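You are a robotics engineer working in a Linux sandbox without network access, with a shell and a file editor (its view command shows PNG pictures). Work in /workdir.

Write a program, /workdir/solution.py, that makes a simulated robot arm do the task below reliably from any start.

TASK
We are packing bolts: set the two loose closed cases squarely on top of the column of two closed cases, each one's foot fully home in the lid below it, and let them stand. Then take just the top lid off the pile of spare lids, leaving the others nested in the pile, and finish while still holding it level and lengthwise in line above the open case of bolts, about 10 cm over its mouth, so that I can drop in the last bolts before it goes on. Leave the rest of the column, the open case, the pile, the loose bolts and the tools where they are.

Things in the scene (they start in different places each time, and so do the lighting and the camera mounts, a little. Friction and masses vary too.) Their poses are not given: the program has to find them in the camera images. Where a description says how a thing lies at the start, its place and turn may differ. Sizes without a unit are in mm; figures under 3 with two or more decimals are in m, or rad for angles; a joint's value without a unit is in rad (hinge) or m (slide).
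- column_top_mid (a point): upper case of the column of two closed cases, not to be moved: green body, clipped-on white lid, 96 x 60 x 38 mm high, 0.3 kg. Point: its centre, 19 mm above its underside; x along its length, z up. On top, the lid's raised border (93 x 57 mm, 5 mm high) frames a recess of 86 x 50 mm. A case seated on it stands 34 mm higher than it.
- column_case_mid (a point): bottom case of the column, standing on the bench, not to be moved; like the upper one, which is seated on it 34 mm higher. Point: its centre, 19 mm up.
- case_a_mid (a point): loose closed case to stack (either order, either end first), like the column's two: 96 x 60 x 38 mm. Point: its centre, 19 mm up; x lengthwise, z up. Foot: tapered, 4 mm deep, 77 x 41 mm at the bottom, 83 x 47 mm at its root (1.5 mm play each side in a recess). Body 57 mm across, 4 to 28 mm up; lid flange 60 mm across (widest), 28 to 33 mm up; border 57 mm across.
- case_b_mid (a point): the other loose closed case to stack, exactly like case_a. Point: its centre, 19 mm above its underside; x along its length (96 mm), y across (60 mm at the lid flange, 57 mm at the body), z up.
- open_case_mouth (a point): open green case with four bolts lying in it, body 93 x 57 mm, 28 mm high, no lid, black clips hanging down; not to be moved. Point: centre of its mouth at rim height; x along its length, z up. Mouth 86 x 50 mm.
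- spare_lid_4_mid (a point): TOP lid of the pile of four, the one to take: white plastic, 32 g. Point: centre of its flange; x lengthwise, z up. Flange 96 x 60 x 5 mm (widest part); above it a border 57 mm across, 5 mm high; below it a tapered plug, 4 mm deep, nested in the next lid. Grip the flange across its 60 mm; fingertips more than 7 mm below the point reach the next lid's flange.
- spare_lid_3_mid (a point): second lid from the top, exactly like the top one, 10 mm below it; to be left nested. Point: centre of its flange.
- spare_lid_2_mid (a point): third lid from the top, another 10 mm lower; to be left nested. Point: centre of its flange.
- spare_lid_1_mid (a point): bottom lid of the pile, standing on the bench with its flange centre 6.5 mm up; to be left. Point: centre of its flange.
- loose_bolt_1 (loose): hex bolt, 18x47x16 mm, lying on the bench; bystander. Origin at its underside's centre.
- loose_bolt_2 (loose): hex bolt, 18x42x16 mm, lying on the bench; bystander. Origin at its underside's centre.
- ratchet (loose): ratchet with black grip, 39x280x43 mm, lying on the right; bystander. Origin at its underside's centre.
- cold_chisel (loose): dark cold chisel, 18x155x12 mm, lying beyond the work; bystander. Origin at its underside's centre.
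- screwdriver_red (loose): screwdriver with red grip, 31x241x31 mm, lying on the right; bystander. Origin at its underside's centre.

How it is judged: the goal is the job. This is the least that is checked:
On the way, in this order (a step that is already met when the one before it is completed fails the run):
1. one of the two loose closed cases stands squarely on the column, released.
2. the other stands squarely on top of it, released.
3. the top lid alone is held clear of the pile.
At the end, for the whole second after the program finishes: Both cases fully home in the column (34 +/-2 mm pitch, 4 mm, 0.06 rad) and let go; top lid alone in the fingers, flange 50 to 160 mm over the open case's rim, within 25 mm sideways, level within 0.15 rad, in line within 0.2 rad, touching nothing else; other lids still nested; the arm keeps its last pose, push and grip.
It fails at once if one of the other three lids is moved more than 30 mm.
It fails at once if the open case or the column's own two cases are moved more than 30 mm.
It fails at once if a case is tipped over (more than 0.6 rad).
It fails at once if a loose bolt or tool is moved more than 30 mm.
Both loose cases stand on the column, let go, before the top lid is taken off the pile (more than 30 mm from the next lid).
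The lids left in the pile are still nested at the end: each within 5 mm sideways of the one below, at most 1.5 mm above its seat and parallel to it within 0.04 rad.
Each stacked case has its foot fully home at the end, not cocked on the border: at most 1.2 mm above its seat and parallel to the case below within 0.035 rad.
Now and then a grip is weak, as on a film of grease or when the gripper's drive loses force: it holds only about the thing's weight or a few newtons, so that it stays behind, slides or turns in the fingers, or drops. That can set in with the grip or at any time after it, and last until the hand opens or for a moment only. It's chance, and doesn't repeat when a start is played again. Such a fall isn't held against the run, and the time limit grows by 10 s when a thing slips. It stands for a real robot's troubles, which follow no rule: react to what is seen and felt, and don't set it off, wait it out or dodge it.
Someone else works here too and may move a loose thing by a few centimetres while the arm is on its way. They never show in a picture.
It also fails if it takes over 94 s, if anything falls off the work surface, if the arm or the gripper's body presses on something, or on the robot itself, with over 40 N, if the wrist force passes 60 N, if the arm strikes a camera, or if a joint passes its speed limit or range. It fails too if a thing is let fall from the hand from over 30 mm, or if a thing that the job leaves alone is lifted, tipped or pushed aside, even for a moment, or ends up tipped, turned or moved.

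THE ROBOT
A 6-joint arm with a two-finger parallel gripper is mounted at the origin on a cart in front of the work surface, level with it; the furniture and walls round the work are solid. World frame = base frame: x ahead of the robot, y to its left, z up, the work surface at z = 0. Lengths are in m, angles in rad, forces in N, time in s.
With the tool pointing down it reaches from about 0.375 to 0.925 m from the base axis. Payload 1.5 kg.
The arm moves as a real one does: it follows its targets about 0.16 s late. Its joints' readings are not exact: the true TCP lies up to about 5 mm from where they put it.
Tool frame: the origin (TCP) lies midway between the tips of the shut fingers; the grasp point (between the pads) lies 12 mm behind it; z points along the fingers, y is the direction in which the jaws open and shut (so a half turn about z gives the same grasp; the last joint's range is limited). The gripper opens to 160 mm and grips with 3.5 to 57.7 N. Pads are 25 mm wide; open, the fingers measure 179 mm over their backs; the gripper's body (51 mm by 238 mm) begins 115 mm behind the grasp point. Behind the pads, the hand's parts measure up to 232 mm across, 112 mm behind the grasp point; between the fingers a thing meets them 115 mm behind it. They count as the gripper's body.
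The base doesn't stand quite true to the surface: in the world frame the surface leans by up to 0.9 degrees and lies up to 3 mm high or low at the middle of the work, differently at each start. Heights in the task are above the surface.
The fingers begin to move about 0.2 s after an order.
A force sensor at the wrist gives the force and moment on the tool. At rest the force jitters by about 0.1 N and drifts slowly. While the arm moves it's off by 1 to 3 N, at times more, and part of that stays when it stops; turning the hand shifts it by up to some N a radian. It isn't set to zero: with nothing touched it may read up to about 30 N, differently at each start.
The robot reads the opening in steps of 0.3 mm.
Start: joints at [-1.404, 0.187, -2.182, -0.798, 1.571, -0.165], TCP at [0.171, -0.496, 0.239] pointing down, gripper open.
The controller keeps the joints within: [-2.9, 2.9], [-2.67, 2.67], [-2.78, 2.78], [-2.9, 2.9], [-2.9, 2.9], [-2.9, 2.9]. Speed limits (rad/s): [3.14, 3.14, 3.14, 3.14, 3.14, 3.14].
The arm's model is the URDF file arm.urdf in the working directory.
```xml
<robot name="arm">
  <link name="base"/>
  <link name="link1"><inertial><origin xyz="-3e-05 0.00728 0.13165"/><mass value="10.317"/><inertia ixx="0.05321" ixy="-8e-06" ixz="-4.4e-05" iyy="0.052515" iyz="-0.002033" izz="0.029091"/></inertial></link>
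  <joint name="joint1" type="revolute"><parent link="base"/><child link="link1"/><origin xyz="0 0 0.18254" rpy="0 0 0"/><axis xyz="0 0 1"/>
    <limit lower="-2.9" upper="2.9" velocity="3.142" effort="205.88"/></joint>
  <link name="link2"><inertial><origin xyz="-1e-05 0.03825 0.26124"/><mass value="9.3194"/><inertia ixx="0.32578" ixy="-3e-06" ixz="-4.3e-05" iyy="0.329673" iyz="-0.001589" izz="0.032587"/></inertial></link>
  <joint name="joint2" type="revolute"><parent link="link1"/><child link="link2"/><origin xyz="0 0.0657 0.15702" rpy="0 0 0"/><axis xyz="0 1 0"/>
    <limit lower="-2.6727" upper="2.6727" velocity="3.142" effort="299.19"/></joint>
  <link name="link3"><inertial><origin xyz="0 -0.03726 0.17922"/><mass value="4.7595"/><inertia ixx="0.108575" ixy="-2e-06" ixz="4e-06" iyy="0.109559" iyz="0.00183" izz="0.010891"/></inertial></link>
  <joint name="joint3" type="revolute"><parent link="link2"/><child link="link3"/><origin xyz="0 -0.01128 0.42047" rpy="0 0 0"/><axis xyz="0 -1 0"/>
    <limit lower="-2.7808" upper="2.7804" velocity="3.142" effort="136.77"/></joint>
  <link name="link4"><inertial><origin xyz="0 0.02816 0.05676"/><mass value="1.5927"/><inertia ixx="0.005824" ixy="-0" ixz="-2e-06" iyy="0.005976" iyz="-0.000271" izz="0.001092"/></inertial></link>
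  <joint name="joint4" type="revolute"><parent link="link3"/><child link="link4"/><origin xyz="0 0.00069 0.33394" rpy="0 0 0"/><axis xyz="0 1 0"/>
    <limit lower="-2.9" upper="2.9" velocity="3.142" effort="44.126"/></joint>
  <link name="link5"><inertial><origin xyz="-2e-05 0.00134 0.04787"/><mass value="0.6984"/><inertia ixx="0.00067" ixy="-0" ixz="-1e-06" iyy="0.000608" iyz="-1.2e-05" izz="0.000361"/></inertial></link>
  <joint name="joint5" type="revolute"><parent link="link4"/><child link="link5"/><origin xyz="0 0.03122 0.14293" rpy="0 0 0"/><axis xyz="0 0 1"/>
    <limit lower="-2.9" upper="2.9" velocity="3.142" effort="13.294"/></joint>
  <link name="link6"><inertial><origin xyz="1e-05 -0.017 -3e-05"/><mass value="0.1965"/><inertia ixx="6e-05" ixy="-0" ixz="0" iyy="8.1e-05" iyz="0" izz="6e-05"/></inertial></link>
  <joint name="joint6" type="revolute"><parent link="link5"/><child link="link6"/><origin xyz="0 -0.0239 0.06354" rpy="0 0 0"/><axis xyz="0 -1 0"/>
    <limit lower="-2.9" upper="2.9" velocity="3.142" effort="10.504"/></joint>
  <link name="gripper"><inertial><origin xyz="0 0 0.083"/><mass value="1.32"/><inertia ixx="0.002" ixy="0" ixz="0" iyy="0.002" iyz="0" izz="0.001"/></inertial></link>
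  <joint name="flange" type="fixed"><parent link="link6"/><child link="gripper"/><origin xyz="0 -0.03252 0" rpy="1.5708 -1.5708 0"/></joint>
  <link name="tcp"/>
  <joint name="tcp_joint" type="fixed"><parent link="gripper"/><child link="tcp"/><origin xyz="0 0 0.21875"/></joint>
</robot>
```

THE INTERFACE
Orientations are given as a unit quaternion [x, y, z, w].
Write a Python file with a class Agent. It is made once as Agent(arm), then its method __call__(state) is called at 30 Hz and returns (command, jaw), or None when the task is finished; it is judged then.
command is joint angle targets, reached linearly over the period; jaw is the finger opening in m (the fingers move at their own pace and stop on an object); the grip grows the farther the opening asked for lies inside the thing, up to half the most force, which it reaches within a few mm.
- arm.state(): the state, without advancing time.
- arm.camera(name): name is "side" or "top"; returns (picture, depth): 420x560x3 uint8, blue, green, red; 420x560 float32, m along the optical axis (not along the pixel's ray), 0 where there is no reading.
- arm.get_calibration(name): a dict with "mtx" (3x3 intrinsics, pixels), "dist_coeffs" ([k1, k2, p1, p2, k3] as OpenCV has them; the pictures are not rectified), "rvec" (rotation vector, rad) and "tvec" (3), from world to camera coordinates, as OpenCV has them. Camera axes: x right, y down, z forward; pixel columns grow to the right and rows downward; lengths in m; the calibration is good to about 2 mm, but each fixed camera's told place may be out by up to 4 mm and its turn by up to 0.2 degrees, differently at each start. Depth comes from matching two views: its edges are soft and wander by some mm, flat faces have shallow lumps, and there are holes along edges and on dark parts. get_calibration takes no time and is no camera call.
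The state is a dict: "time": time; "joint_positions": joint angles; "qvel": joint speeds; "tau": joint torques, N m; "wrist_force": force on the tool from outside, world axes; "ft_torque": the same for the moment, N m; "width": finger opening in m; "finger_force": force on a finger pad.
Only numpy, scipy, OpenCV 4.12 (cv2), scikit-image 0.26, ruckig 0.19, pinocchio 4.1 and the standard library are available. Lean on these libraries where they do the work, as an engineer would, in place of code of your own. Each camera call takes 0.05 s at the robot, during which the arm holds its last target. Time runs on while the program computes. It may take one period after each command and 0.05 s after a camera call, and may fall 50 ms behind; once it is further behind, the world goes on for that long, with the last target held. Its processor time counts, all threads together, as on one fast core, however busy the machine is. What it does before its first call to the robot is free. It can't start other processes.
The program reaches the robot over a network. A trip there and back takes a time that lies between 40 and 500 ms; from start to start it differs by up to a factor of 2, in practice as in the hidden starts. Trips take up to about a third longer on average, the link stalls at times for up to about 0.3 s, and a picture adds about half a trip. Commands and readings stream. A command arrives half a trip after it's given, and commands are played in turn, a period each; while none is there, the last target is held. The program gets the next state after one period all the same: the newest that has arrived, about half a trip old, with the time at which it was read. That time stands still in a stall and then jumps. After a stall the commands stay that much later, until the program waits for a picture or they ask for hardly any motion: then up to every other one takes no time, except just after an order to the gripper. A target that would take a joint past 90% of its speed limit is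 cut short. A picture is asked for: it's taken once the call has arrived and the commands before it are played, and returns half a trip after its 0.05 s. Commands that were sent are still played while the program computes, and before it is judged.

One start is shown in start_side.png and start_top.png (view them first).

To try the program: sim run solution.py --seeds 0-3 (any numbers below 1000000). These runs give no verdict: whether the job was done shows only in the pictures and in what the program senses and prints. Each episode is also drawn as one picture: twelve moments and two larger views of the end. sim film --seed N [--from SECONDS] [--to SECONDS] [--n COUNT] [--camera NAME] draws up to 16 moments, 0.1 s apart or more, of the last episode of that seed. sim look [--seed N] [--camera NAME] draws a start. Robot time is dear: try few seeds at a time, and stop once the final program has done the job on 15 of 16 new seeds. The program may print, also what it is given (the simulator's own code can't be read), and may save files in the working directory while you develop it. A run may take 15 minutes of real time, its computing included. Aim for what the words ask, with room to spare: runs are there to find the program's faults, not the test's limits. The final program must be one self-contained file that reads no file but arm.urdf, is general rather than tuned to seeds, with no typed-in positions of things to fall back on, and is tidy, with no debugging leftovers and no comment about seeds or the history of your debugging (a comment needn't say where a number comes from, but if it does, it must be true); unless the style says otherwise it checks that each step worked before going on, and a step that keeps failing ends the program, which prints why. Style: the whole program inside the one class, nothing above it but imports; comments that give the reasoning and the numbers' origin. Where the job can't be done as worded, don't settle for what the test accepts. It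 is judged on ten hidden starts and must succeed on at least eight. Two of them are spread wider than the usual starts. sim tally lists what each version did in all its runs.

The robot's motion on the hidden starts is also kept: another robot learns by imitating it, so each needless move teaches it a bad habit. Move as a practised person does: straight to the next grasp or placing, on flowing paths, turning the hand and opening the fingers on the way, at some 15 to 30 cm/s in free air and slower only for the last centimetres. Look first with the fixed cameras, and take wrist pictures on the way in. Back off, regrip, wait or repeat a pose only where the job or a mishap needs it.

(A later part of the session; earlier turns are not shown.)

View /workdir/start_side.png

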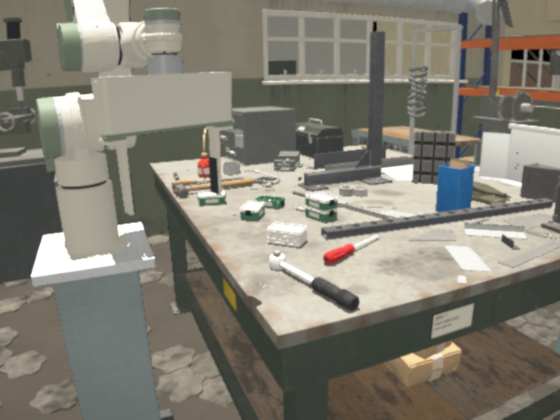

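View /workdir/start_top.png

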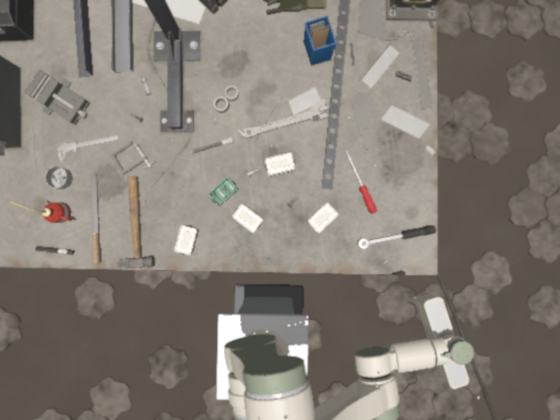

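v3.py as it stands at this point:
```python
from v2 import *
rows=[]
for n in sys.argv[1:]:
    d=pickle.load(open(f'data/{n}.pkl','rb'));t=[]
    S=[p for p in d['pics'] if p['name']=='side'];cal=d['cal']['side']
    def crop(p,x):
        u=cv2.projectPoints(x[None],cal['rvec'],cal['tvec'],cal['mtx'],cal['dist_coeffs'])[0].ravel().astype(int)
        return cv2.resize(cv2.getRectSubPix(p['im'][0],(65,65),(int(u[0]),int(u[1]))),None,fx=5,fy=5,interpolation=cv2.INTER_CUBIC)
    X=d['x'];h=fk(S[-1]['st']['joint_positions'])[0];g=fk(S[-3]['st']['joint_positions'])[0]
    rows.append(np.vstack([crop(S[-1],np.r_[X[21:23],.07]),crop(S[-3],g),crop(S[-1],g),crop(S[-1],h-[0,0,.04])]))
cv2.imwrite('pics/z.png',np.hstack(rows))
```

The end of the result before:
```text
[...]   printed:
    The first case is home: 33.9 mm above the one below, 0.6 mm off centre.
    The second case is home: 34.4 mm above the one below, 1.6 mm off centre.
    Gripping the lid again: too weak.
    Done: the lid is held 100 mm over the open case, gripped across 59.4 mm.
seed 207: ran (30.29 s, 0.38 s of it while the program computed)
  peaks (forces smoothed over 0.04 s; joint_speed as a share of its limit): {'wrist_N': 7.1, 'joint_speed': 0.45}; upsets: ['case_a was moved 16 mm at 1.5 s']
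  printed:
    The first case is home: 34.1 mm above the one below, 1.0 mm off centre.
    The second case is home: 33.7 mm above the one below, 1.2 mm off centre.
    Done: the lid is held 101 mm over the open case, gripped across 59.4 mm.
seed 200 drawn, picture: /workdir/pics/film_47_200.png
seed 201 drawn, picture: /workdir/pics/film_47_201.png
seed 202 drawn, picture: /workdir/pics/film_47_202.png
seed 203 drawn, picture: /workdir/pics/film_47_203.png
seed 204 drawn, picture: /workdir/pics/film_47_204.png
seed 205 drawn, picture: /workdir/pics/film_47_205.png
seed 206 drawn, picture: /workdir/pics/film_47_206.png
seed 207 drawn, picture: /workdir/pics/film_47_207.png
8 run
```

```bash
cd /workdir; cat > ends.py <<'E'
import cv2,numpy as np,sys,glob
t=[]
for f in sys.argv[1:]:
    a=cv2.imread(f)[675:,600:][135:295,190:390];a=cv2.resize(np.clip(a*1.35,0,255).astype(np.uint8),None,fx=2.45,fy=2.45,interpolation=cv2.INTER_CUBIC);cv2.putText(a,f[-7:-4],(5,20),0,.7,(0,255,255),2);t.append(a)
cv2.imwrite('pics/z.png',np.vstack([np.hstack(t[i:i+4]) for i in range(0,len(t),4)]))
E
python ends.py pics/film_47_20*.png; sim tally | tail -2; sim film --seed 205 --from 26 --to 30 --n 12
```

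View /workdir/pics/z.png

```text
version 10, dev.py: 4 runs, on seeds 100,102,105-106; peak wrist force 8 N, highest fall 735 mm, largest shift of a thing to be left alone 919 mm
version 11, solution.py as it stands: 8 runs, on seeds 200-207; peak wrist force 7 N, highest fall 0 mm, largest shift of a thing to be left alone 1 mm
picture: /workdir/pics/part_0_205.png
```

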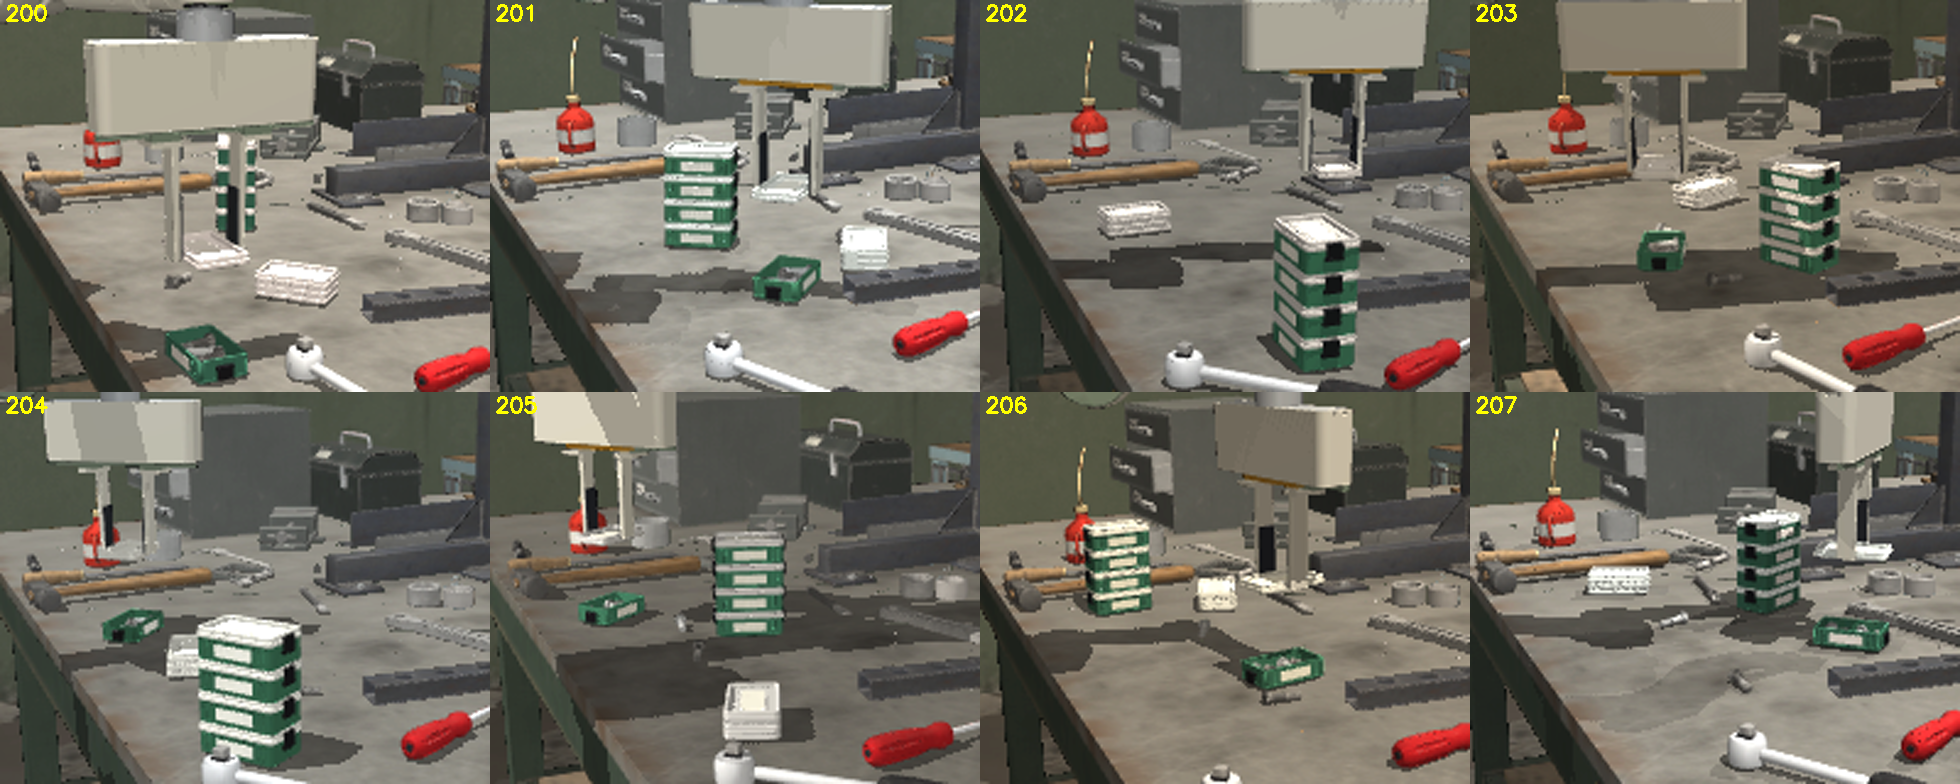

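```bash
cd /workdir && sim tally; ls -la pics | tail -40
```

```bash
cd /workdir && cat solution.py
```

```text
version 1, grab.py: 4 runs, on seeds 0-3; peak wrist force 1 N, highest fall 0 mm, largest shift of a thing to be left alone 0 mm
version 2, explore.py: 2 runs, on seeds 2-3; peak wrist force 11 N, highest fall 0 mm, largest shift of a thing to be left alone 2 mm
version 3, dev.py: 2 runs, on seeds 2-3; peak wrist force 16 N, highest fall 0 mm, largest shift of a thing to be left alone 0 mm
version 4, dev.py: 4 runs, on seeds 4-7; peak wrist force 12 N, highest fall 0 mm, largest shift of a thing to be left alone 3 mm
version 5, dev.py: 6 runs, on seeds 8-13; peak wrist force 24 N, highest fall 0 mm, largest shift of a thing to be left alone 1 mm
version 6, dev.py: 4 runs, on seeds 8,10-12; peak wrist force 47 N, highest fall 58 mm, largest shift of a thing to be left alone 13 mm
version 7, dev.py: 3 runs, on seeds 9,11-12; peak wrist force 20 N, highest fall 85 mm, largest shift of a thing to be left alone 200 mm
version 8, dev.py: 2 runs, on seeds 9,11; peak wrist force 8 N, highest fall 74 mm, largest shift of a thing to be left alone 2 mm
version 9, solution.py: 8 runs, on seeds 100-107; peak wrist force 11 N, highest fall 735 mm, largest shift of a thing to be left alone 919 mm
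version 10, dev.py: 4 runs, on seeds 100,102,105-106; peak wrist force 8 N, highest fall 735 mm, largest shift of a thing to be left alone 919 mm
version 11, solution.py as it stands: 8 runs, on seeds 200-207; peak wrist force 7 N, highest fall 0 mm, largest shift of a thing to be left alone 1 mm
-rw-r--r-- 1 agent agent  961306 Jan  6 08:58 film_35_105.png
-rw-r--r-- 1 agent agent  982119 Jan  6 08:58 film_35_106.png
-rw-r--r-- 1 agent agent  995631 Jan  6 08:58 film_35_107.png
-rw-r--r-- 1 agent agent  957182 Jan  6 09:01 film_39_100.png
-rw-r--r-- 1 agent agent  885217 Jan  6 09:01 film_39_102.png
-rw-r--r-- 1 agent agent  961071 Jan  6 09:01 film_39_105.png
-rw-r--r-- 1 agent agent  981771 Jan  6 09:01 film_39_106.png
-rw-r--r-- 1 agent agent 1014301 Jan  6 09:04 film_47_200.png
-rw-r--r-- 1 agent agent 1011428 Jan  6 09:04 film_47_201.png
-rw-r--r-- 1 agent agent  960818 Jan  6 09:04 film_47_202.png
-rw-r--r-- 1 agent agent  932689 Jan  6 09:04 film_47_203.png
-rw-r--r-- 1 agent agent  978416 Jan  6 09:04 film_47_204.png
-rw-r--r-- 1 agent agent  942173 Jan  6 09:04 film_47_205.png
-rw-r--r-- 1 agent agent  975724 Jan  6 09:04 film_47_206.png
-rw-r--r-- 1 agent agent 1033019 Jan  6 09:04 film_47_207.png
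-rw-r--r-- 1 agent agent  800173 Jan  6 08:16 film_4_0.png
-rw-r--r-- 1 agent agent  874115 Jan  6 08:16 film_4_1.png
-rw-r--r-- 1 agent agent  878222 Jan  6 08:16 film_4_2.png
-rw-r--r-- 1 agent agent  816315 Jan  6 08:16 film_4_3.png
-rw-r--r-- 1 agent agent  936671 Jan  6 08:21 film_6_2.png
-rw-r--r-- 1 agent agent  867904 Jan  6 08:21 film_6_3.png
-rw-r--r-- 1 agent agent  951857 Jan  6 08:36 film_8_2.png
-rw-r--r-- 1 agent agent  876238 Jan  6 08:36 film_8_3.png
-rw-r--r-- 1 agent agent  255932 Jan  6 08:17 look_1.png
-rw-r--r-- 1 agent agent  255981 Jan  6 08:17 look_2.png
-rw-r--r-- 1 agent agent  246181 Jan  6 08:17 look_3.png
-rw-r--r-- 1 agent agent  252282 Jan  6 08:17 look_4.png
-rw-r--r-- 1 agent agent  257655 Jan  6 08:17 look_5.png
-rw-r--r-- 1 agent agent  251889 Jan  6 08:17 look_6.png
-rw-r--r-- 1 agent agent  249857 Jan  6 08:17 look_7.png
-rw-r--r-- 1 agent agent  250424 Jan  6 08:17 look_8.png
-rw-r--r-- 1 agent agent  296961 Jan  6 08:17 look_9.png
-rw-r--r-- 1 agent agent 1857235 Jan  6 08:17 looks.png
-rw-r--r-- 1 agent agent  358475 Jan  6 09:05 part_0_205.png
-rw-r--r-- 1 agent agent 1503356 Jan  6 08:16 v0.png
-rw-r--r-- 1 agent agent 1537568 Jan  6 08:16 v1.png
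-rw-r--r-- 1 agent agent 1530075 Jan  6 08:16 v2.png
-rw-r--r-- 1 agent agent 1463698 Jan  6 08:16 v3.png
-rw-r--r-- 1 agent agent 1898294 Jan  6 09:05 z.png
-rw-r--r-- 1 agent agent 2670248 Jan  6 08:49 z1.png
```

```text
import itertools
from types import SimpleNamespace

import cv2
import numpy as np
import pinocchio as pin
import ruckig


class Agent:
    """Stacks two cases on the column, then holds the top spare lid over the open case.

    A foot finds its recess only from within 4.5 mm, and the lid's flange leaves about as
    much in height, while the cameras and the arm each err by more than that. So one Kalman
    filter holds the errors of both cameras and of the joint readings, the bench's plane and
    the poses of the five things. It is fed by matching model edges of the things and of the
    hand in both pictures, so that what hand and thing err in common cancels. The last
    millimetres of stacking are done by feel.

    Poses are [x, y, z, roll, pitch, yaw]. A thing's origin is the centre of its underside,
    x lengthwise. The hand's origin is the TCP, with z up the fingers and y across the jaws.
    """

    DT = 1 / 30

    # Sizes from the task's description.
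    HALF = np.array([0.048, 0.030])        # lid flange
    HALF_BODY = np.array([0.0465, 0.0285])  # case body and lid border
    PITCH = 0.034                          # from a case to the one seated on it
    RIM = 0.028                            # of the open case
    LID_PITCH = 0.010
    LID_FLANGE = 0.0065                    # flange centre above a lid's underside
    TOOLS = 0.043                          # the tallest bystander

    OPENING = 0.078    # 9 mm each side of a flange: room for error, yet clear of neighbours
    SHUT = 0.045       # far enough inside a flange for the full grip
    CLEARANCE = 0.022  # over whatever is passed, and more than a case can slide down the pads
    FIRM = 20          # N on a pad; a sound grip gives 29, half the gripper's most

    # Places in the filter's state; each thing adds a pose.
    CAMERA = {"top": slice(0, 6), "side": slice(6, 12)}
    JOINTS = slice(12, 18)
    BENCH = slice(18, 21)                  # height, roll, pitch
    BENCH_MIDDLE = np.array([0.55, 0.0, 0.0])
    THINGS = ("column", "first case", "second case", "lid", "open case")

    # Spread of a pose before it is fitted: standing flat, lying anyhow, slipped in the hand.
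    STANDING = np.array([0.01, 0.01, 0.0002, 0.001, 0.001, 0.1])
    ANYHOW = np.array([0.01, 0.01, 0.004, 0.05, 0.04, 0.1])
    SLIPPED = np.array([0.003, 0.0003, 0.003, 0.005, 0.06, 0.005])

    def __init__(self, arm):
        cv2.setNumThreads(1)
        self.arm = arm
        self.model = pin.buildModelFromUrdf("arm.urdf")
        self.data = self.model.createData()
        self.tcp = self.model.getFrameId("tcp")
        self.shapes = self.make_shapes()
        self.cameras = {name: self.make_camera(name) for name in self.CAMERA}

        # About half of each stated bound is taken as one standard deviation. A joint error
        # of 2.5 mrad gives the stated few millimetres at the TCP.
        camera = [0.0025] * 3 + [0.002] * 3
        spread = camera * 2 + [0.0025] * 6 + [0.002, 0.008, 0.008] + [1.0] * 6 * len(self.THINGS)
        self.x = np.zeros(len(spread))
        self.cov = np.diag(np.square(spread))
        self.things, self.stack, self.pile, self.clutter = {}, [], None, None
        self.hand = SimpleNamespace(name="hand")
        self.shaken = False  # whether a mishap may have shifted the column's top

        self.state = self.q = self.target = self.last_hold = None
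        self.jaw = 0.16
        self.script = self.job()

    # ---------------------------------------------------------------- models

    @staticmethod
    def edge(a, b, face, out, cameras, sign=1, green=False, outline=False):
        """Sample points on the edge a-b of a face with the normal `face`.

        `out` points off the face across the edge. `sign` is +1 if the face is brighter (or
        greener) than what lies beyond. An `outline` edge counts only while it is part of
        the silhouette; it is then the normal of the next face, where that isn't `out`.
        """
        a, b = np.array(a, float), np.array(b, float)
        n = max(1, round(np.linalg.norm(b - a) / 0.005))
        points = a + (np.arange(n)[:, None] + 0.5) / n * (b - a)
        beyond = np.multiply(out, outline) if np.isscalar(outline) else outline
        rest = np.r_[(b - a) / np.linalg.norm(b - a), face, out, beyond, sign, green,
                     "top" in cameras, "side" in cameras]
        return np.c_[points, np.tile(rest, (n, 1))]

    @staticmethod
    def walls(half):
        """A box's four walls: is it a long one, its centre, normal, direction, half length."""
        for axis, way in itertools.product((0, 1), (-1, 1)):
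            normal = way * np.eye(3)[axis]
            yield axis == 1, normal * half[axis], normal, np.eye(3)[1 - axis], half[1 - axis]

    def make_shapes(self):
        """Edge models. What the description doesn't give was measured in the pictures."""
        up, edge = np.eye(3)[2], self.edge
        top, side, both = ("top",), ("side",), ("top", "side")
        case, lid, underside, tub, body, finger = [], [], [], [], [], []

        def spans(long, half):
            # The black clips cover the middle of a case's ends.
            ends = [(-half + 0.004, -0.013), (0.013, half - 0.004)]
            return [(-half + 0.004, half - 0.004)] if long else ends

        def corners(half, radius, low, high, green=False):
            """Upright lines round a box's rounded corners; two are on the silhouette."""
            for angle in (np.arange(24) + 0.5) * np.pi / 12:
                n0, n, n1 = (np.array([np.cos(angle + d), np.sin(angle + d), 0])
                             for d in (-np.pi / 24, 0, np.pi / 24))
                a = np.r_[np.sign(n[:2]) * (np.array(half) - radius), 0] + radius * n
                for face, beyond in ((n0, n1), (n1, n0)):
                    yield edge(a + low * up, a + high * up, face, n, side, 1, green, beyond)

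        for long, c, n, t, half in self.walls(self.HALF):
            for a, b in spans(long, half):
                a, b = c + a * t, c + b * t
                case.append(edge(a + 0.033 * up, b + 0.033 * up, up, n, top))
                case.append(edge(a + 0.0276 * up, b + 0.0276 * up, n, up, side, green=True))
            a, b = c - (half - 0.004) * t, c + (half - 0.004) * t
            lid.append(edge(a + 0.009 * up, b + 0.009 * up, up, n, top))
            underside.append(edge(a + 0.004 * up, b + 0.004 * up, n, -up, side))
            # From the side, white spreads about a millimetre beyond the border's top.
            a, b = a - 0.0005 * n, b - 0.0005 * n
            case.append(edge(a + 0.0387 * up, b + 0.0387 * up, up, n, side, outline=True))
            lid.append(edge(a + 0.0147 * up, b + 0.0147 * up, up, n, side, outline=True))
        for long, c, n, t, half in self.walls(self.HALF_BODY):
            a, b = c - (half - 0.004) * t, c + (half - 0.004) * t
            foot = edge(a + 0.0035 * up, b + 0.0035 * up, n, -up, side, green=True)
            case.append(foot)
            tub += [foot, edge(a + 0.004 * up, b + 0.004 * up, up, n, top, 1, True, -n)]
            for a, b in spans(long, half):
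                a, b = c + a * t + self.RIM * up, c + b * t + self.RIM * up
                tub.append(edge(a, b, up, n, both, green=True, outline=True))
            for way in (-t, t) if long else ():  # the ends of the pale label
                a = c + 0.0253 * way
                case.append(edge(a + 0.011 * up, a + 0.021 * up, n, way, side, -1, True))
        case += corners(self.HALF_BODY - 0.001, 0.003, 0.007, 0.025, True)
        tub += corners(self.HALF_BODY - 0.001, 0.003, 0.007, 0.025, True)

        # The gripper's body is a box with rounded corners. The wrist hides the middle of its
        # top, and one flank bulges there, so only the outer parts are used. Its bright top
        # looks a little larger than its walls.
        half_top, half_body, low, high = (0.0265, 0.1193), (0.0245, 0.1175), 0.1335, 0.2185
        for half_size, cameras in ((half_top, top), (half_body, side)):
            for long, c, n, t, half in self.walls(half_size):
                reach = half - 0.014
                for a, b in [(-reach, reach)] if long else [(-reach, -0.05), (0.05, reach)]:
                    a, b = c + a * t, c + b * t
                    body.append(edge(a + high * up, b + high * up, up, n, cameras,
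                                     outline=cameras is side))
                    if cameras is side:
                        body.append(edge(a + low * up, b + low * up, n, -up, side))
        body += corners(half_body, 0.014, low + 0.008, high - 0.008)

        # A finger, from the centre of its pad's tip, with y towards its back. The pad is dark
        # and stands 2 mm proud of the finger above it.
        thick, pad = 0.0095, 0.067
        for long, c, n, t, half in self.walls((0.0125, thick / 2)):
            c = c + [0, thick / 2, 0]
            sign = -1 if n[1] < 0 else 1
            a, b = c - (half - 0.002) * t, c + (half - 0.002) * t
            if long:
                finger.append(edge(a, b, n, -up, side, sign))
            if sign < 0:
                finger.append(edge(a + pad * up, b + pad * up, n, up, side, -1))
            for way in (-t, t):
                a = c + half * way
                if long:
                    finger.append(edge(a + 0.004 * up, a + (pad - 0.004) * up, n, way, side,
                                       sign, outline=sign > 0))
                a = np.maximum(a, [-1, 0.0025, 0])
                finger.append(edge(a + (pad + 0.004) * up, a + 0.105 * up, n, way, side,
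                                   outline=True))

        def shape(edges, half, low, high):
            rows = np.vstack(edges)
            return SimpleNamespace(
                point=rows[:, 0:3], along=rows[:, 3:6], face=rows[:, 6:9], out=rows[:, 9:12],
                beyond=rows[:, 12:15], sign=rows[:, 15], green=rows[:, 16] > 0,
                seen_by={"top": rows[:, 17] > 0, "side": rows[:, 18] > 0},
                edge=np.repeat(np.arange(len(edges)), [len(e) for e in edges]),
                box=np.array([[-half[0], -half[1], low], [half[0], half[1], high]]))

        shapes = {"case": shape(case, self.HALF, 0.004, 0.038),
                  "lid": shape(lid, self.HALF, 0.004, 0.014),
                  "single lid": shape(lid + underside, self.HALF, 0.004, 0.014),
                  "tub": shape(tub, self.HALF_BODY, 0.004, self.RIM),
                  "body": shape(body, half_top, 0.120, high),
                  "finger": shape(finger, (0.0125, 0), 0, 0.120)}
        shapes["finger"].box[1, 1] = thick
        return shapes

    def make_camera(self, name):
        told = self.arm.get_calibration(name)
        mtx, dist = np.array(told["mtx"], float), np.array(told["dist_coeffs"], float)
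        pose = pin.SE3(pin.exp3(np.ravel(told["rvec"])), np.ravel(told["tvec"])).inverse()
        pixels = np.dstack(np.meshgrid(np.arange(560.0), np.arange(420.0)))
        rays = cv2.undistortPoints(pixels.reshape(-1, 1, 2), mtx, dist).reshape(420, 560, 2)
        rays = np.dstack([rays, np.ones((420, 560))]).astype(np.float32)
        return SimpleNamespace(mtx=mtx, dist=dist, pose=pose, rays=rays)

    # ---------------------------------------------------------------- geometry

    FLIP = pin.SE3(np.diag([1.0, -1.0, -1.0]), np.zeros(3))  # tool frame to hand frame

    @staticmethod
    def se3(pose):
        pose = np.asarray(pose, float)
        return pin.SE3(pin.rpy.rpyToMatrix(pose[3:]), pose[:3])

    @staticmethod
    def six(frame):
        return np.r_[frame.translation, pin.rpy.matrixToRpy(frame.rotation)]

    @staticmethod
    def carry(frame, points):
        return points @ frame.rotation.T + frame.translation

    @staticmethod
    def wrap(angle):
        """Things and jaws look the same after a half turn."""
        return (angle + np.pi / 2) % np.pi - np.pi / 2

    @staticmethod
    def twists(axes, centre):
        """World twists of shifts along three axes and of turns about them through a centre."""
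        return np.block([[axes, pin.skew(centre) @ axes], [np.zeros((3, 3)), axes]])

    def forward(self, q):
        pin.framesForwardKinematics(self.model, self.data, q)
        return self.data.oMf[self.tcp] * self.FLIP

    def inverse(self, frame, q):
        """Newton steps from q, which keep the arm in its present posture."""
        for _ in range(30):
            error = pin.log6(self.forward(q).actInv(frame)).vector
            if np.abs(error).max() < 1e-6:
                break
            jac = pin.computeFrameJacobian(self.model, self.data, q, self.tcp, pin.LOCAL)
            step = np.linalg.solve(self.FLIP.action @ jac, error)
            q = q + step * min(1.0, 0.4 / np.abs(step).max())
        return q

    def bench(self):
        height, roll, pitch = self.x[self.BENCH]
        turn = pin.rpy.rpyToMatrix(roll, pitch, 0.0)
        return pin.SE3(turn, self.BENCH_MIDDLE - turn @ self.BENCH_MIDDLE + [0, 0, height])

    def camera_pose(self, name):
        told, error = self.cameras[name].pose, self.x[self.CAMERA[name]]
        return pin.SE3(pin.exp3(error[3:]) @ told.rotation, told.translation + error[:3])

    def locate(self, body, q):
        """World frame of the hand or a thing, and its twist per unit of each filter state."""
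        twist = np.zeros((6, len(self.x)))
        if body is self.hand or body.held:
            q = q + self.x[self.JOINTS]
            frame = self.forward(q)
            twist[:, self.JOINTS] = pin.computeFrameJacobian(
                self.model, self.data, q, self.tcp, pin.WORLD)
        else:
            frame = self.bench()
            twist[:, self.BENCH] = self.twists(np.eye(3), self.BENCH_MIDDLE)[:, 2:5]
        if body is not self.hand:
            pose, axes = self.x[body.slot], frame.rotation
            frame = frame * self.se3(pose)
            own = self.twists(axes, frame.translation)
            own[:, 3:] = own[:, 3:] @ pin.rpy.computeRpyJacobian(pose[3:], pin.WORLD)
            twist[:, body.slot] = own
        return frame, twist

    def parts(self, body, frame, width):
        if body is not self.hand:
            return [(body.shape, frame)]
        return [(self.shapes["body"], frame)] + [
            (self.shapes["finger"], frame * self.se3([0, way * width / 2, 0, 0, 0, turn]))
            for way, turn in ((1, 0), (-1, np.pi))]

    def project(self, name, points):
        """Pixels, their derivatives by the world points, and depths."""
        camera, pose = self.cameras[name], self.camera_pose(name)
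        local = self.carry(pose.inverse(), points)
        pixels, jac = cv2.projectPoints(local, np.zeros(3), np.zeros(3), camera.mtx, camera.dist)
        return pixels[:, 0], jac[:, 3:6].reshape(-1, 2, 3) @ pose.rotation.T, local[:, 2]

    @staticmethod
    def read(image, pixels, how=cv2.INTER_LINEAR):
        return cv2.remap(image, pixels.astype(np.float32), None, how,
                         borderMode=cv2.BORDER_REPLICATE)
< truncated lines 296-922 >
...un jerk-limited legs, each begun before the last has ended, so that they flow.

        At this jerk an overlap of 0.5 s rounds a corner by 8 mm. As soon as `keep` fails,
        the arm brakes and False is returned.
        """
        origin = last = self.target
        plan, end, lead = [], 0.0, 0.0
        for pose, speed, bow in legs:
            goal = self.unwound(self.forward(self.posture(pose)), pose[5])
            # A turn counts as an arc of 0.2 m radius, which keeps it under 1.4 rad/s.
            length = max(np.linalg.norm((goal - last)[:3]),
                         0.2 * np.linalg.norm((goal - last)[3:]), 1e-4)
            wish, profile = ruckig.InputParameter(1), ruckig.Trajectory(1)
            wish.current_position, wish.target_position = [0.0], [length]
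            wish.max_velocity, wish.max_acceleration, wish.max_jerk = [speed], [0.7], [3.0]
            ruckig.Ruckig(1).calculate(wish, profile)
            begin = end - min(lead, 0.65 * profile.duration)
            end, lead = begin + profile.duration, min(0.5, 0.65 * profile.duration)
            plan.append((begin, profile, length, goal - last, bow))
            last = goal
        clock, pace, braking = 0.0, 1.0, False
        while clock < end and pace > 0:
            braking = braking or not keep()
            pace -= braking * self.DT / 0.3
            clock += max(pace, 0) * self.DT
            target = origin
            for begin, profile, length, change, bow in plan:
                share = profile.at_time(np.clip(clock - begin, 0, profile.duration))[0][0] / length
                target = target + share * change + 4 * share * (1 - share) * bow
            self.command(target)
            yield
        return not braking

    def until(self, done, timeout):
        for _ in range(round(timeout / self.DT)):
            if done():
                return True
            yield
        return done()

    def settle(self, within=0.002):
        def arrived():
            lag = self.unwound(self.forward(np.array(self.state["joint_positions"])),
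                               self.target[5]) - self.target
            return np.linalg.norm(lag * [1, 1, 1, 0, 0, 0.1]) < within

        return (yield from self.until(arrived, 1.5))

    def has_hold(self):
        """Flange (60 mm) or border (57 mm) is between the pads; empty, they shut further."""
        return 0.053 < self.state["width"] < 0.063

    def has_flange(self):
        return self.has_hold() and self.state["width"] > 0.0583

    def let_go(self, thing):
        """Open the fingers. A thing that was in them is taken to be where the hand had it."""
        if thing.held:
            hand = self.hand_pose(np.array(self.state["joint_positions"]))
            pose = self.six(self.se3(hand) * self.se3(self.pose(thing)))
            thing.held, pose[3:5] = False, 0
            self.assume(thing, pose, self.ANYHOW)
        self.jaw = self.OPENING
        yield
        if not (yield from self.until(lambda: self.state["width"] > 0.068, 2.0)):
            raise RuntimeError("the fingers don't open")

    def lose(self, thing):
        """A thing has slipped out: it will lie about below the place where it was last felt."""
        pose = self.hand_pose(self.last_hold)
        yield from self.let_go(thing)
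        under = [self.top_of(other) for other in self.stack
                 if self.overlap(pose, self.HALF, self.pose(other), self.HALF)]
        self.assume(thing, [*pose[:2], max([0, *under]), 0, 0, pose[5]], self.ANYHOW)
        thing.lost, self.shaken = True, self.shaken or bool(under)
        return "it slipped out of the fingers"

    # ---------------------------------------------------------------- the job
    # Each step returns None if it worked, or else what went wrong.

    def pick(self, thing):
        # On a case the grasp point, 12 mm up the pads, meets the middle of the flange. On the
        # lid the tips go to its flange's lower edge, 4.5 mm above where they'd meet the next.
        # Touching the pile showed the tips to be 1 mm lower than the cameras put them.
        lid = thing.name == "lid"
        tips = (self.LID_FLANGE - 0.0025 if lid else 0.0185) + 0.001
        centred = self.hand_for(self.pose(thing) + [0, 0, tips, 0, 0, 0])
        goal, self.jaw = self.free_grasp(thing, centred)
        yield from self.move(self.route(goal))
        yield from self.settle(0.001 if lid else 0.003)
        for attempt in range(3):
            if lid:  # close gently, so that a finger that comes first doesn't knock the pile
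                for self.jaw in np.linspace(0.069, 0.058, 7):
                    yield
            self.jaw = self.SHUT
            yield
            top = self.snap("top")
            yield from self.until(
                lambda: self.state["finger_force"] > self.FIRM or self.state["width"] < 0.053, 1.0)
            self.fit_hand([top, self.snap("side")])
            # A grip must be steady as well as firm.
            yield from self.until(lambda: self.state["finger_force"] < self.FIRM, 0.1)
            firm, on_border = self.state["finger_force"] > self.FIRM, not self.has_flange()
            if not self.has_hold() or not on_border and (firm or attempt == 2):
                break
            # Too high a grip, or a feeble one, is better mended before lifting than after.
            # One that stays feeble is tried all the same: the lift will show if it holds.
            print(f"Gripping the {thing.name} again: too {'high' if on_border else 'weak'}.")
            yield from self.let_go(thing)
            if on_border:
                goal[2] -= 0.003
                yield from self.move([(goal, 0.03, 0)])
                yield from self.settle(0.001)
        else:
            return "the fingers don't meet its flange"
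        if not self.has_hold():
            yield from self.let_go(thing)
            thing.lost = True
            return "the fingers missed it"

        # The pads have centred and squared it; lengthwise and in height it is as it stood.
        hand = self.hand_pose(np.array(self.state["joint_positions"]))
        pose = self.pose(thing)
        turned = np.pi * round((hand[5] - pose[5]) / np.pi)
        grip = self.six(self.se3(hand).actInv(self.se3(pose) * self.se3([0] * 5 + [turned])))
        thing.held, thing.below = True, 0.0
        if lid:
            thing.shape = self.shapes["single lid"]
        self.assume(thing, grip * [1, 0, 1, 0, 1, 0], [0.0008, 0.0003, 0.0007, 0.005, 0.01, 0.005])
        return None

    def seat_pose(self, case, above):
        under = self.pose(self.stack[-1])
        return self.hand_for(under + [0, 0, self.PITCH + above, 0, 0, 0], self.pose(case))

    def feel_home(self, tare, gap):
        """Lower the foot into the recess, giving way to the sideways push of its taper.

        The arm yields about 1 mm to 5 N and is felt a quarter of a second late, which sets
        the speeds and gains. Home is where the push is firm and straight up; it is expected
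        `gap` lower down. Returns whether it was felt.
        """
        press, force, touched, calm = 5.0, np.zeros(3), False, 0
        seat = self.target[2] - gap
        for _ in range(round(8 / self.DT)):
            force += 0.5 * (np.array(self.state["wrist_force"]) - tare - force)
            sideways = np.linalg.norm(force[:2])
            target = self.target.copy()
            if not touched and force[2] > 1.8:
                # Take back the lead that the target has over the arm.
                touched = True
                now = self.forward(np.array(self.state["joint_positions"])).translation
                target[2] = max(target[2], now[2] - 0.0003)
            if touched:
                # Press less while the taper pushes, or the column would slide. The last
                # 0.3 N sideways is within the sensor's error.
                target[:2] += 0.0011 * self.DT * force[:2] * max(0, 1 - 0.3 / (sideways + 1e-9))
                target[2] += 0.0006 * self.DT * (force[2] + 1.5 * sideways - press)
            else:
                target[2] -= (0.008 if target[2] > seat - 0.0003 else 0.003) * self.DT
            calm = calm + 1 if force[2] > 3.0 and sideways < 0.27 * force[2] else 0
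            if calm >= 4:
                return True
            if target[2] < seat - 0.009 or not self.has_hold():
                break
            self.command(target)
            yield
        return False

    def stack_up(self, case):
        # Aim from 15 mm above the seat. Should the case slip there, it falls no further than
        # the pads reach, so the fingers can't shut over it and be driven down on to it.
        aim, gap = 0.015, 0.007
        if not (yield from self.move(self.route(self.seat_pose(case, aim)), self.has_flange)):
            if self.has_hold():  # it has slid down and hangs by its border
                self.assume(case, self.pose(case) - [0, 0, 0.016, 0, 0, 0], self.SLIPPED)
                yield from self.move(self.route(self.seat_pose(case, aim)), self.has_hold)
        yield from self.settle()
        if not self.has_hold():
            return (yield from self.lose(case))
        views = self.look()
        self.check_case_grip(views, case)
        if self.shaken:
            under = self.stack[-1]
            self.cov[under.slot, under.slot] += np.diag([0.003, 0.003, 0, 0, 0, 0.03]) ** 2
            self.fit(views, [under])
            self.shaken = False
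        forces = []
        for _ in range(3):
            yield
            forces.append(self.state["wrist_force"])
        # Line up first if there is much to correct, and stop 3 mm short of the border.
        near, legs = self.seat_pose(case, gap), []
        if np.linalg.norm((near - self.hand_pose(self.q)) * [1, 1, 0, 0.05, 0.05, 0.05]) > 0.004:
            legs.append((self.seat_pose(case, aim), 0.1, 0))
        yield from self.move(legs + [(near, 0.08, 0)], self.has_hold)
        firm = yield from self.feel_home(np.mean(forces, axis=0), gap)
        if not self.has_hold():
            return (yield from self.lose(case))
        seat = self.pose(self.stack[-1])[2] + self.PITCH
        yield from self.let_go(case)
        case.felt_home = firm and self.pose(case)[2] < seat + 0.002  # the border is 4 mm up
        self.x[case.slot][2] = seat
        self.stack.append(case)
        return None

    def present(self, lid):
        """Hold the lid 10 cm over the open case, or just above the column if that is close."""
        pose = self.pose(self.things["open case"])
        pose[2] += self.RIM + 0.10 - self.LID_FLANGE
        column = self.stack[-1]
        if self.overlap(pose, (0.060, 0.052), self.pose(column), self.HALF):
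            pose[2] = max(pose[2], self.top_of(column) + 0.012)

        def carry_there():
            yield from self.move(self.route(self.hand_for(pose, self.pose(lid))), self.has_hold)
            yield from self.settle()

        yield from carry_there()
        # Gripped at its middle, the lid can turn only while it slides, and it can't slide
        # more than a few millimetres without the pads leaving the flange for the border.
        slid = not self.has_flange()
        if self.has_hold() and (slid or abs(self.pose(lid)[0]) > 0.005):
            self.x[lid.slot][2] -= 0.007 * slid
            if self.check_lid_grip(self.look(), lid):
                print("Levelling the lid: it has turned in the fingers.")
                yield from carry_there()
        # The grip must be steady, and one that feels weak must show that it holds.
        yield from self.until(lambda: not self.has_hold(), 0.2)
        yield from self.until(
            lambda: self.state["finger_force"] > self.FIRM or not self.has_hold(), 1.5)
        if not self.has_hold():
            return (yield from self.lose(lid))
        hand = self.hand_pose(np.array(self.state["joint_positions"]))
        held = (self.se3(hand) * self.se3(self.pose(lid))).translation
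        if np.linalg.norm(held - pose[:3]) > 0.015:
            raise RuntimeError("the arm doesn't get the lid over the open case")
        print(f"Done: the lid is held {1000 * (held[2] + self.LID_FLANGE - self.RIM):.0f} mm over "
              f"the open case, gripped across {1000 * self.state['width']:.1f} mm.")
        return None

    def job(self):
        self.survey(self.snap("top"), self.snap("side"))
        self.jaw = self.OPENING
        queue = [self.things[name] for name in ("first case", "second case", "lid")]
        setbacks = dict.fromkeys(self.THINGS, 0)

        def setback(thing, trouble):
            setbacks[thing.name] += 1
            if setbacks[thing.name] > 5:
                raise RuntimeError(f"the {thing.name} keeps failing: {trouble}")
            print(f"Trying the {thing.name} again: {trouble}.")

        placed, misses = None, 0
        while queue:
            # One short stop on the way in serves to check on the next thing, and on the case
            # just put down, which the hand hid until now.
            thing = queue[0]
            wanted = [thing] if thing.lost else []
            if placed is not None and not placed.felt_home:
                wanted.append(placed)
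            yield from self.move(self.route(self.lookout(thing, wanted, misses)))
            yield from self.settle()
            views = self.look()

            if placed is not None and not self.is_home(views):
                if placed.felt_home and not self.in_view(views[:1], placed):
                    placed.felt_home = False  # feel and side view disagree: look from above
                    continue
                thing = self.stack.pop()
                queue.insert(0, thing)
                setback(thing, "it is not home in the lid below")
                self.shaken = True
                found = self.in_view(views, thing)
            else:
                found = (self.refind if thing.lost else self.track)(views, thing)
            placed = None
            if not found:
                misses += thing.lost
                thing.lost = True
                setback(thing, "it is not to be seen upright where it was")
                continue

            misses = 0
            deliver = self.present if thing.name == "lid" else self.stack_up
            trouble = (yield from self.pick(thing)) or (yield from deliver(thing))
            if trouble:
                setback(thing, trouble)
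            else:
                placed = queue.pop(0)

    def __call__(self, state):
        self.state = state
        if self.q is None:
            self.q = np.array(state["joint_positions"], float)
            self.target = self.six(self.forward(self.q))
        if self.has_hold():
            self.last_hold = np.array(state["joint_positions"])
        try:
            next(self.script)
        except StopIteration:
            return None
        except RuntimeError as reason:
            print(f"Stopped: {reason}.")
            return None
        return self.q, float(self.jaw)
```

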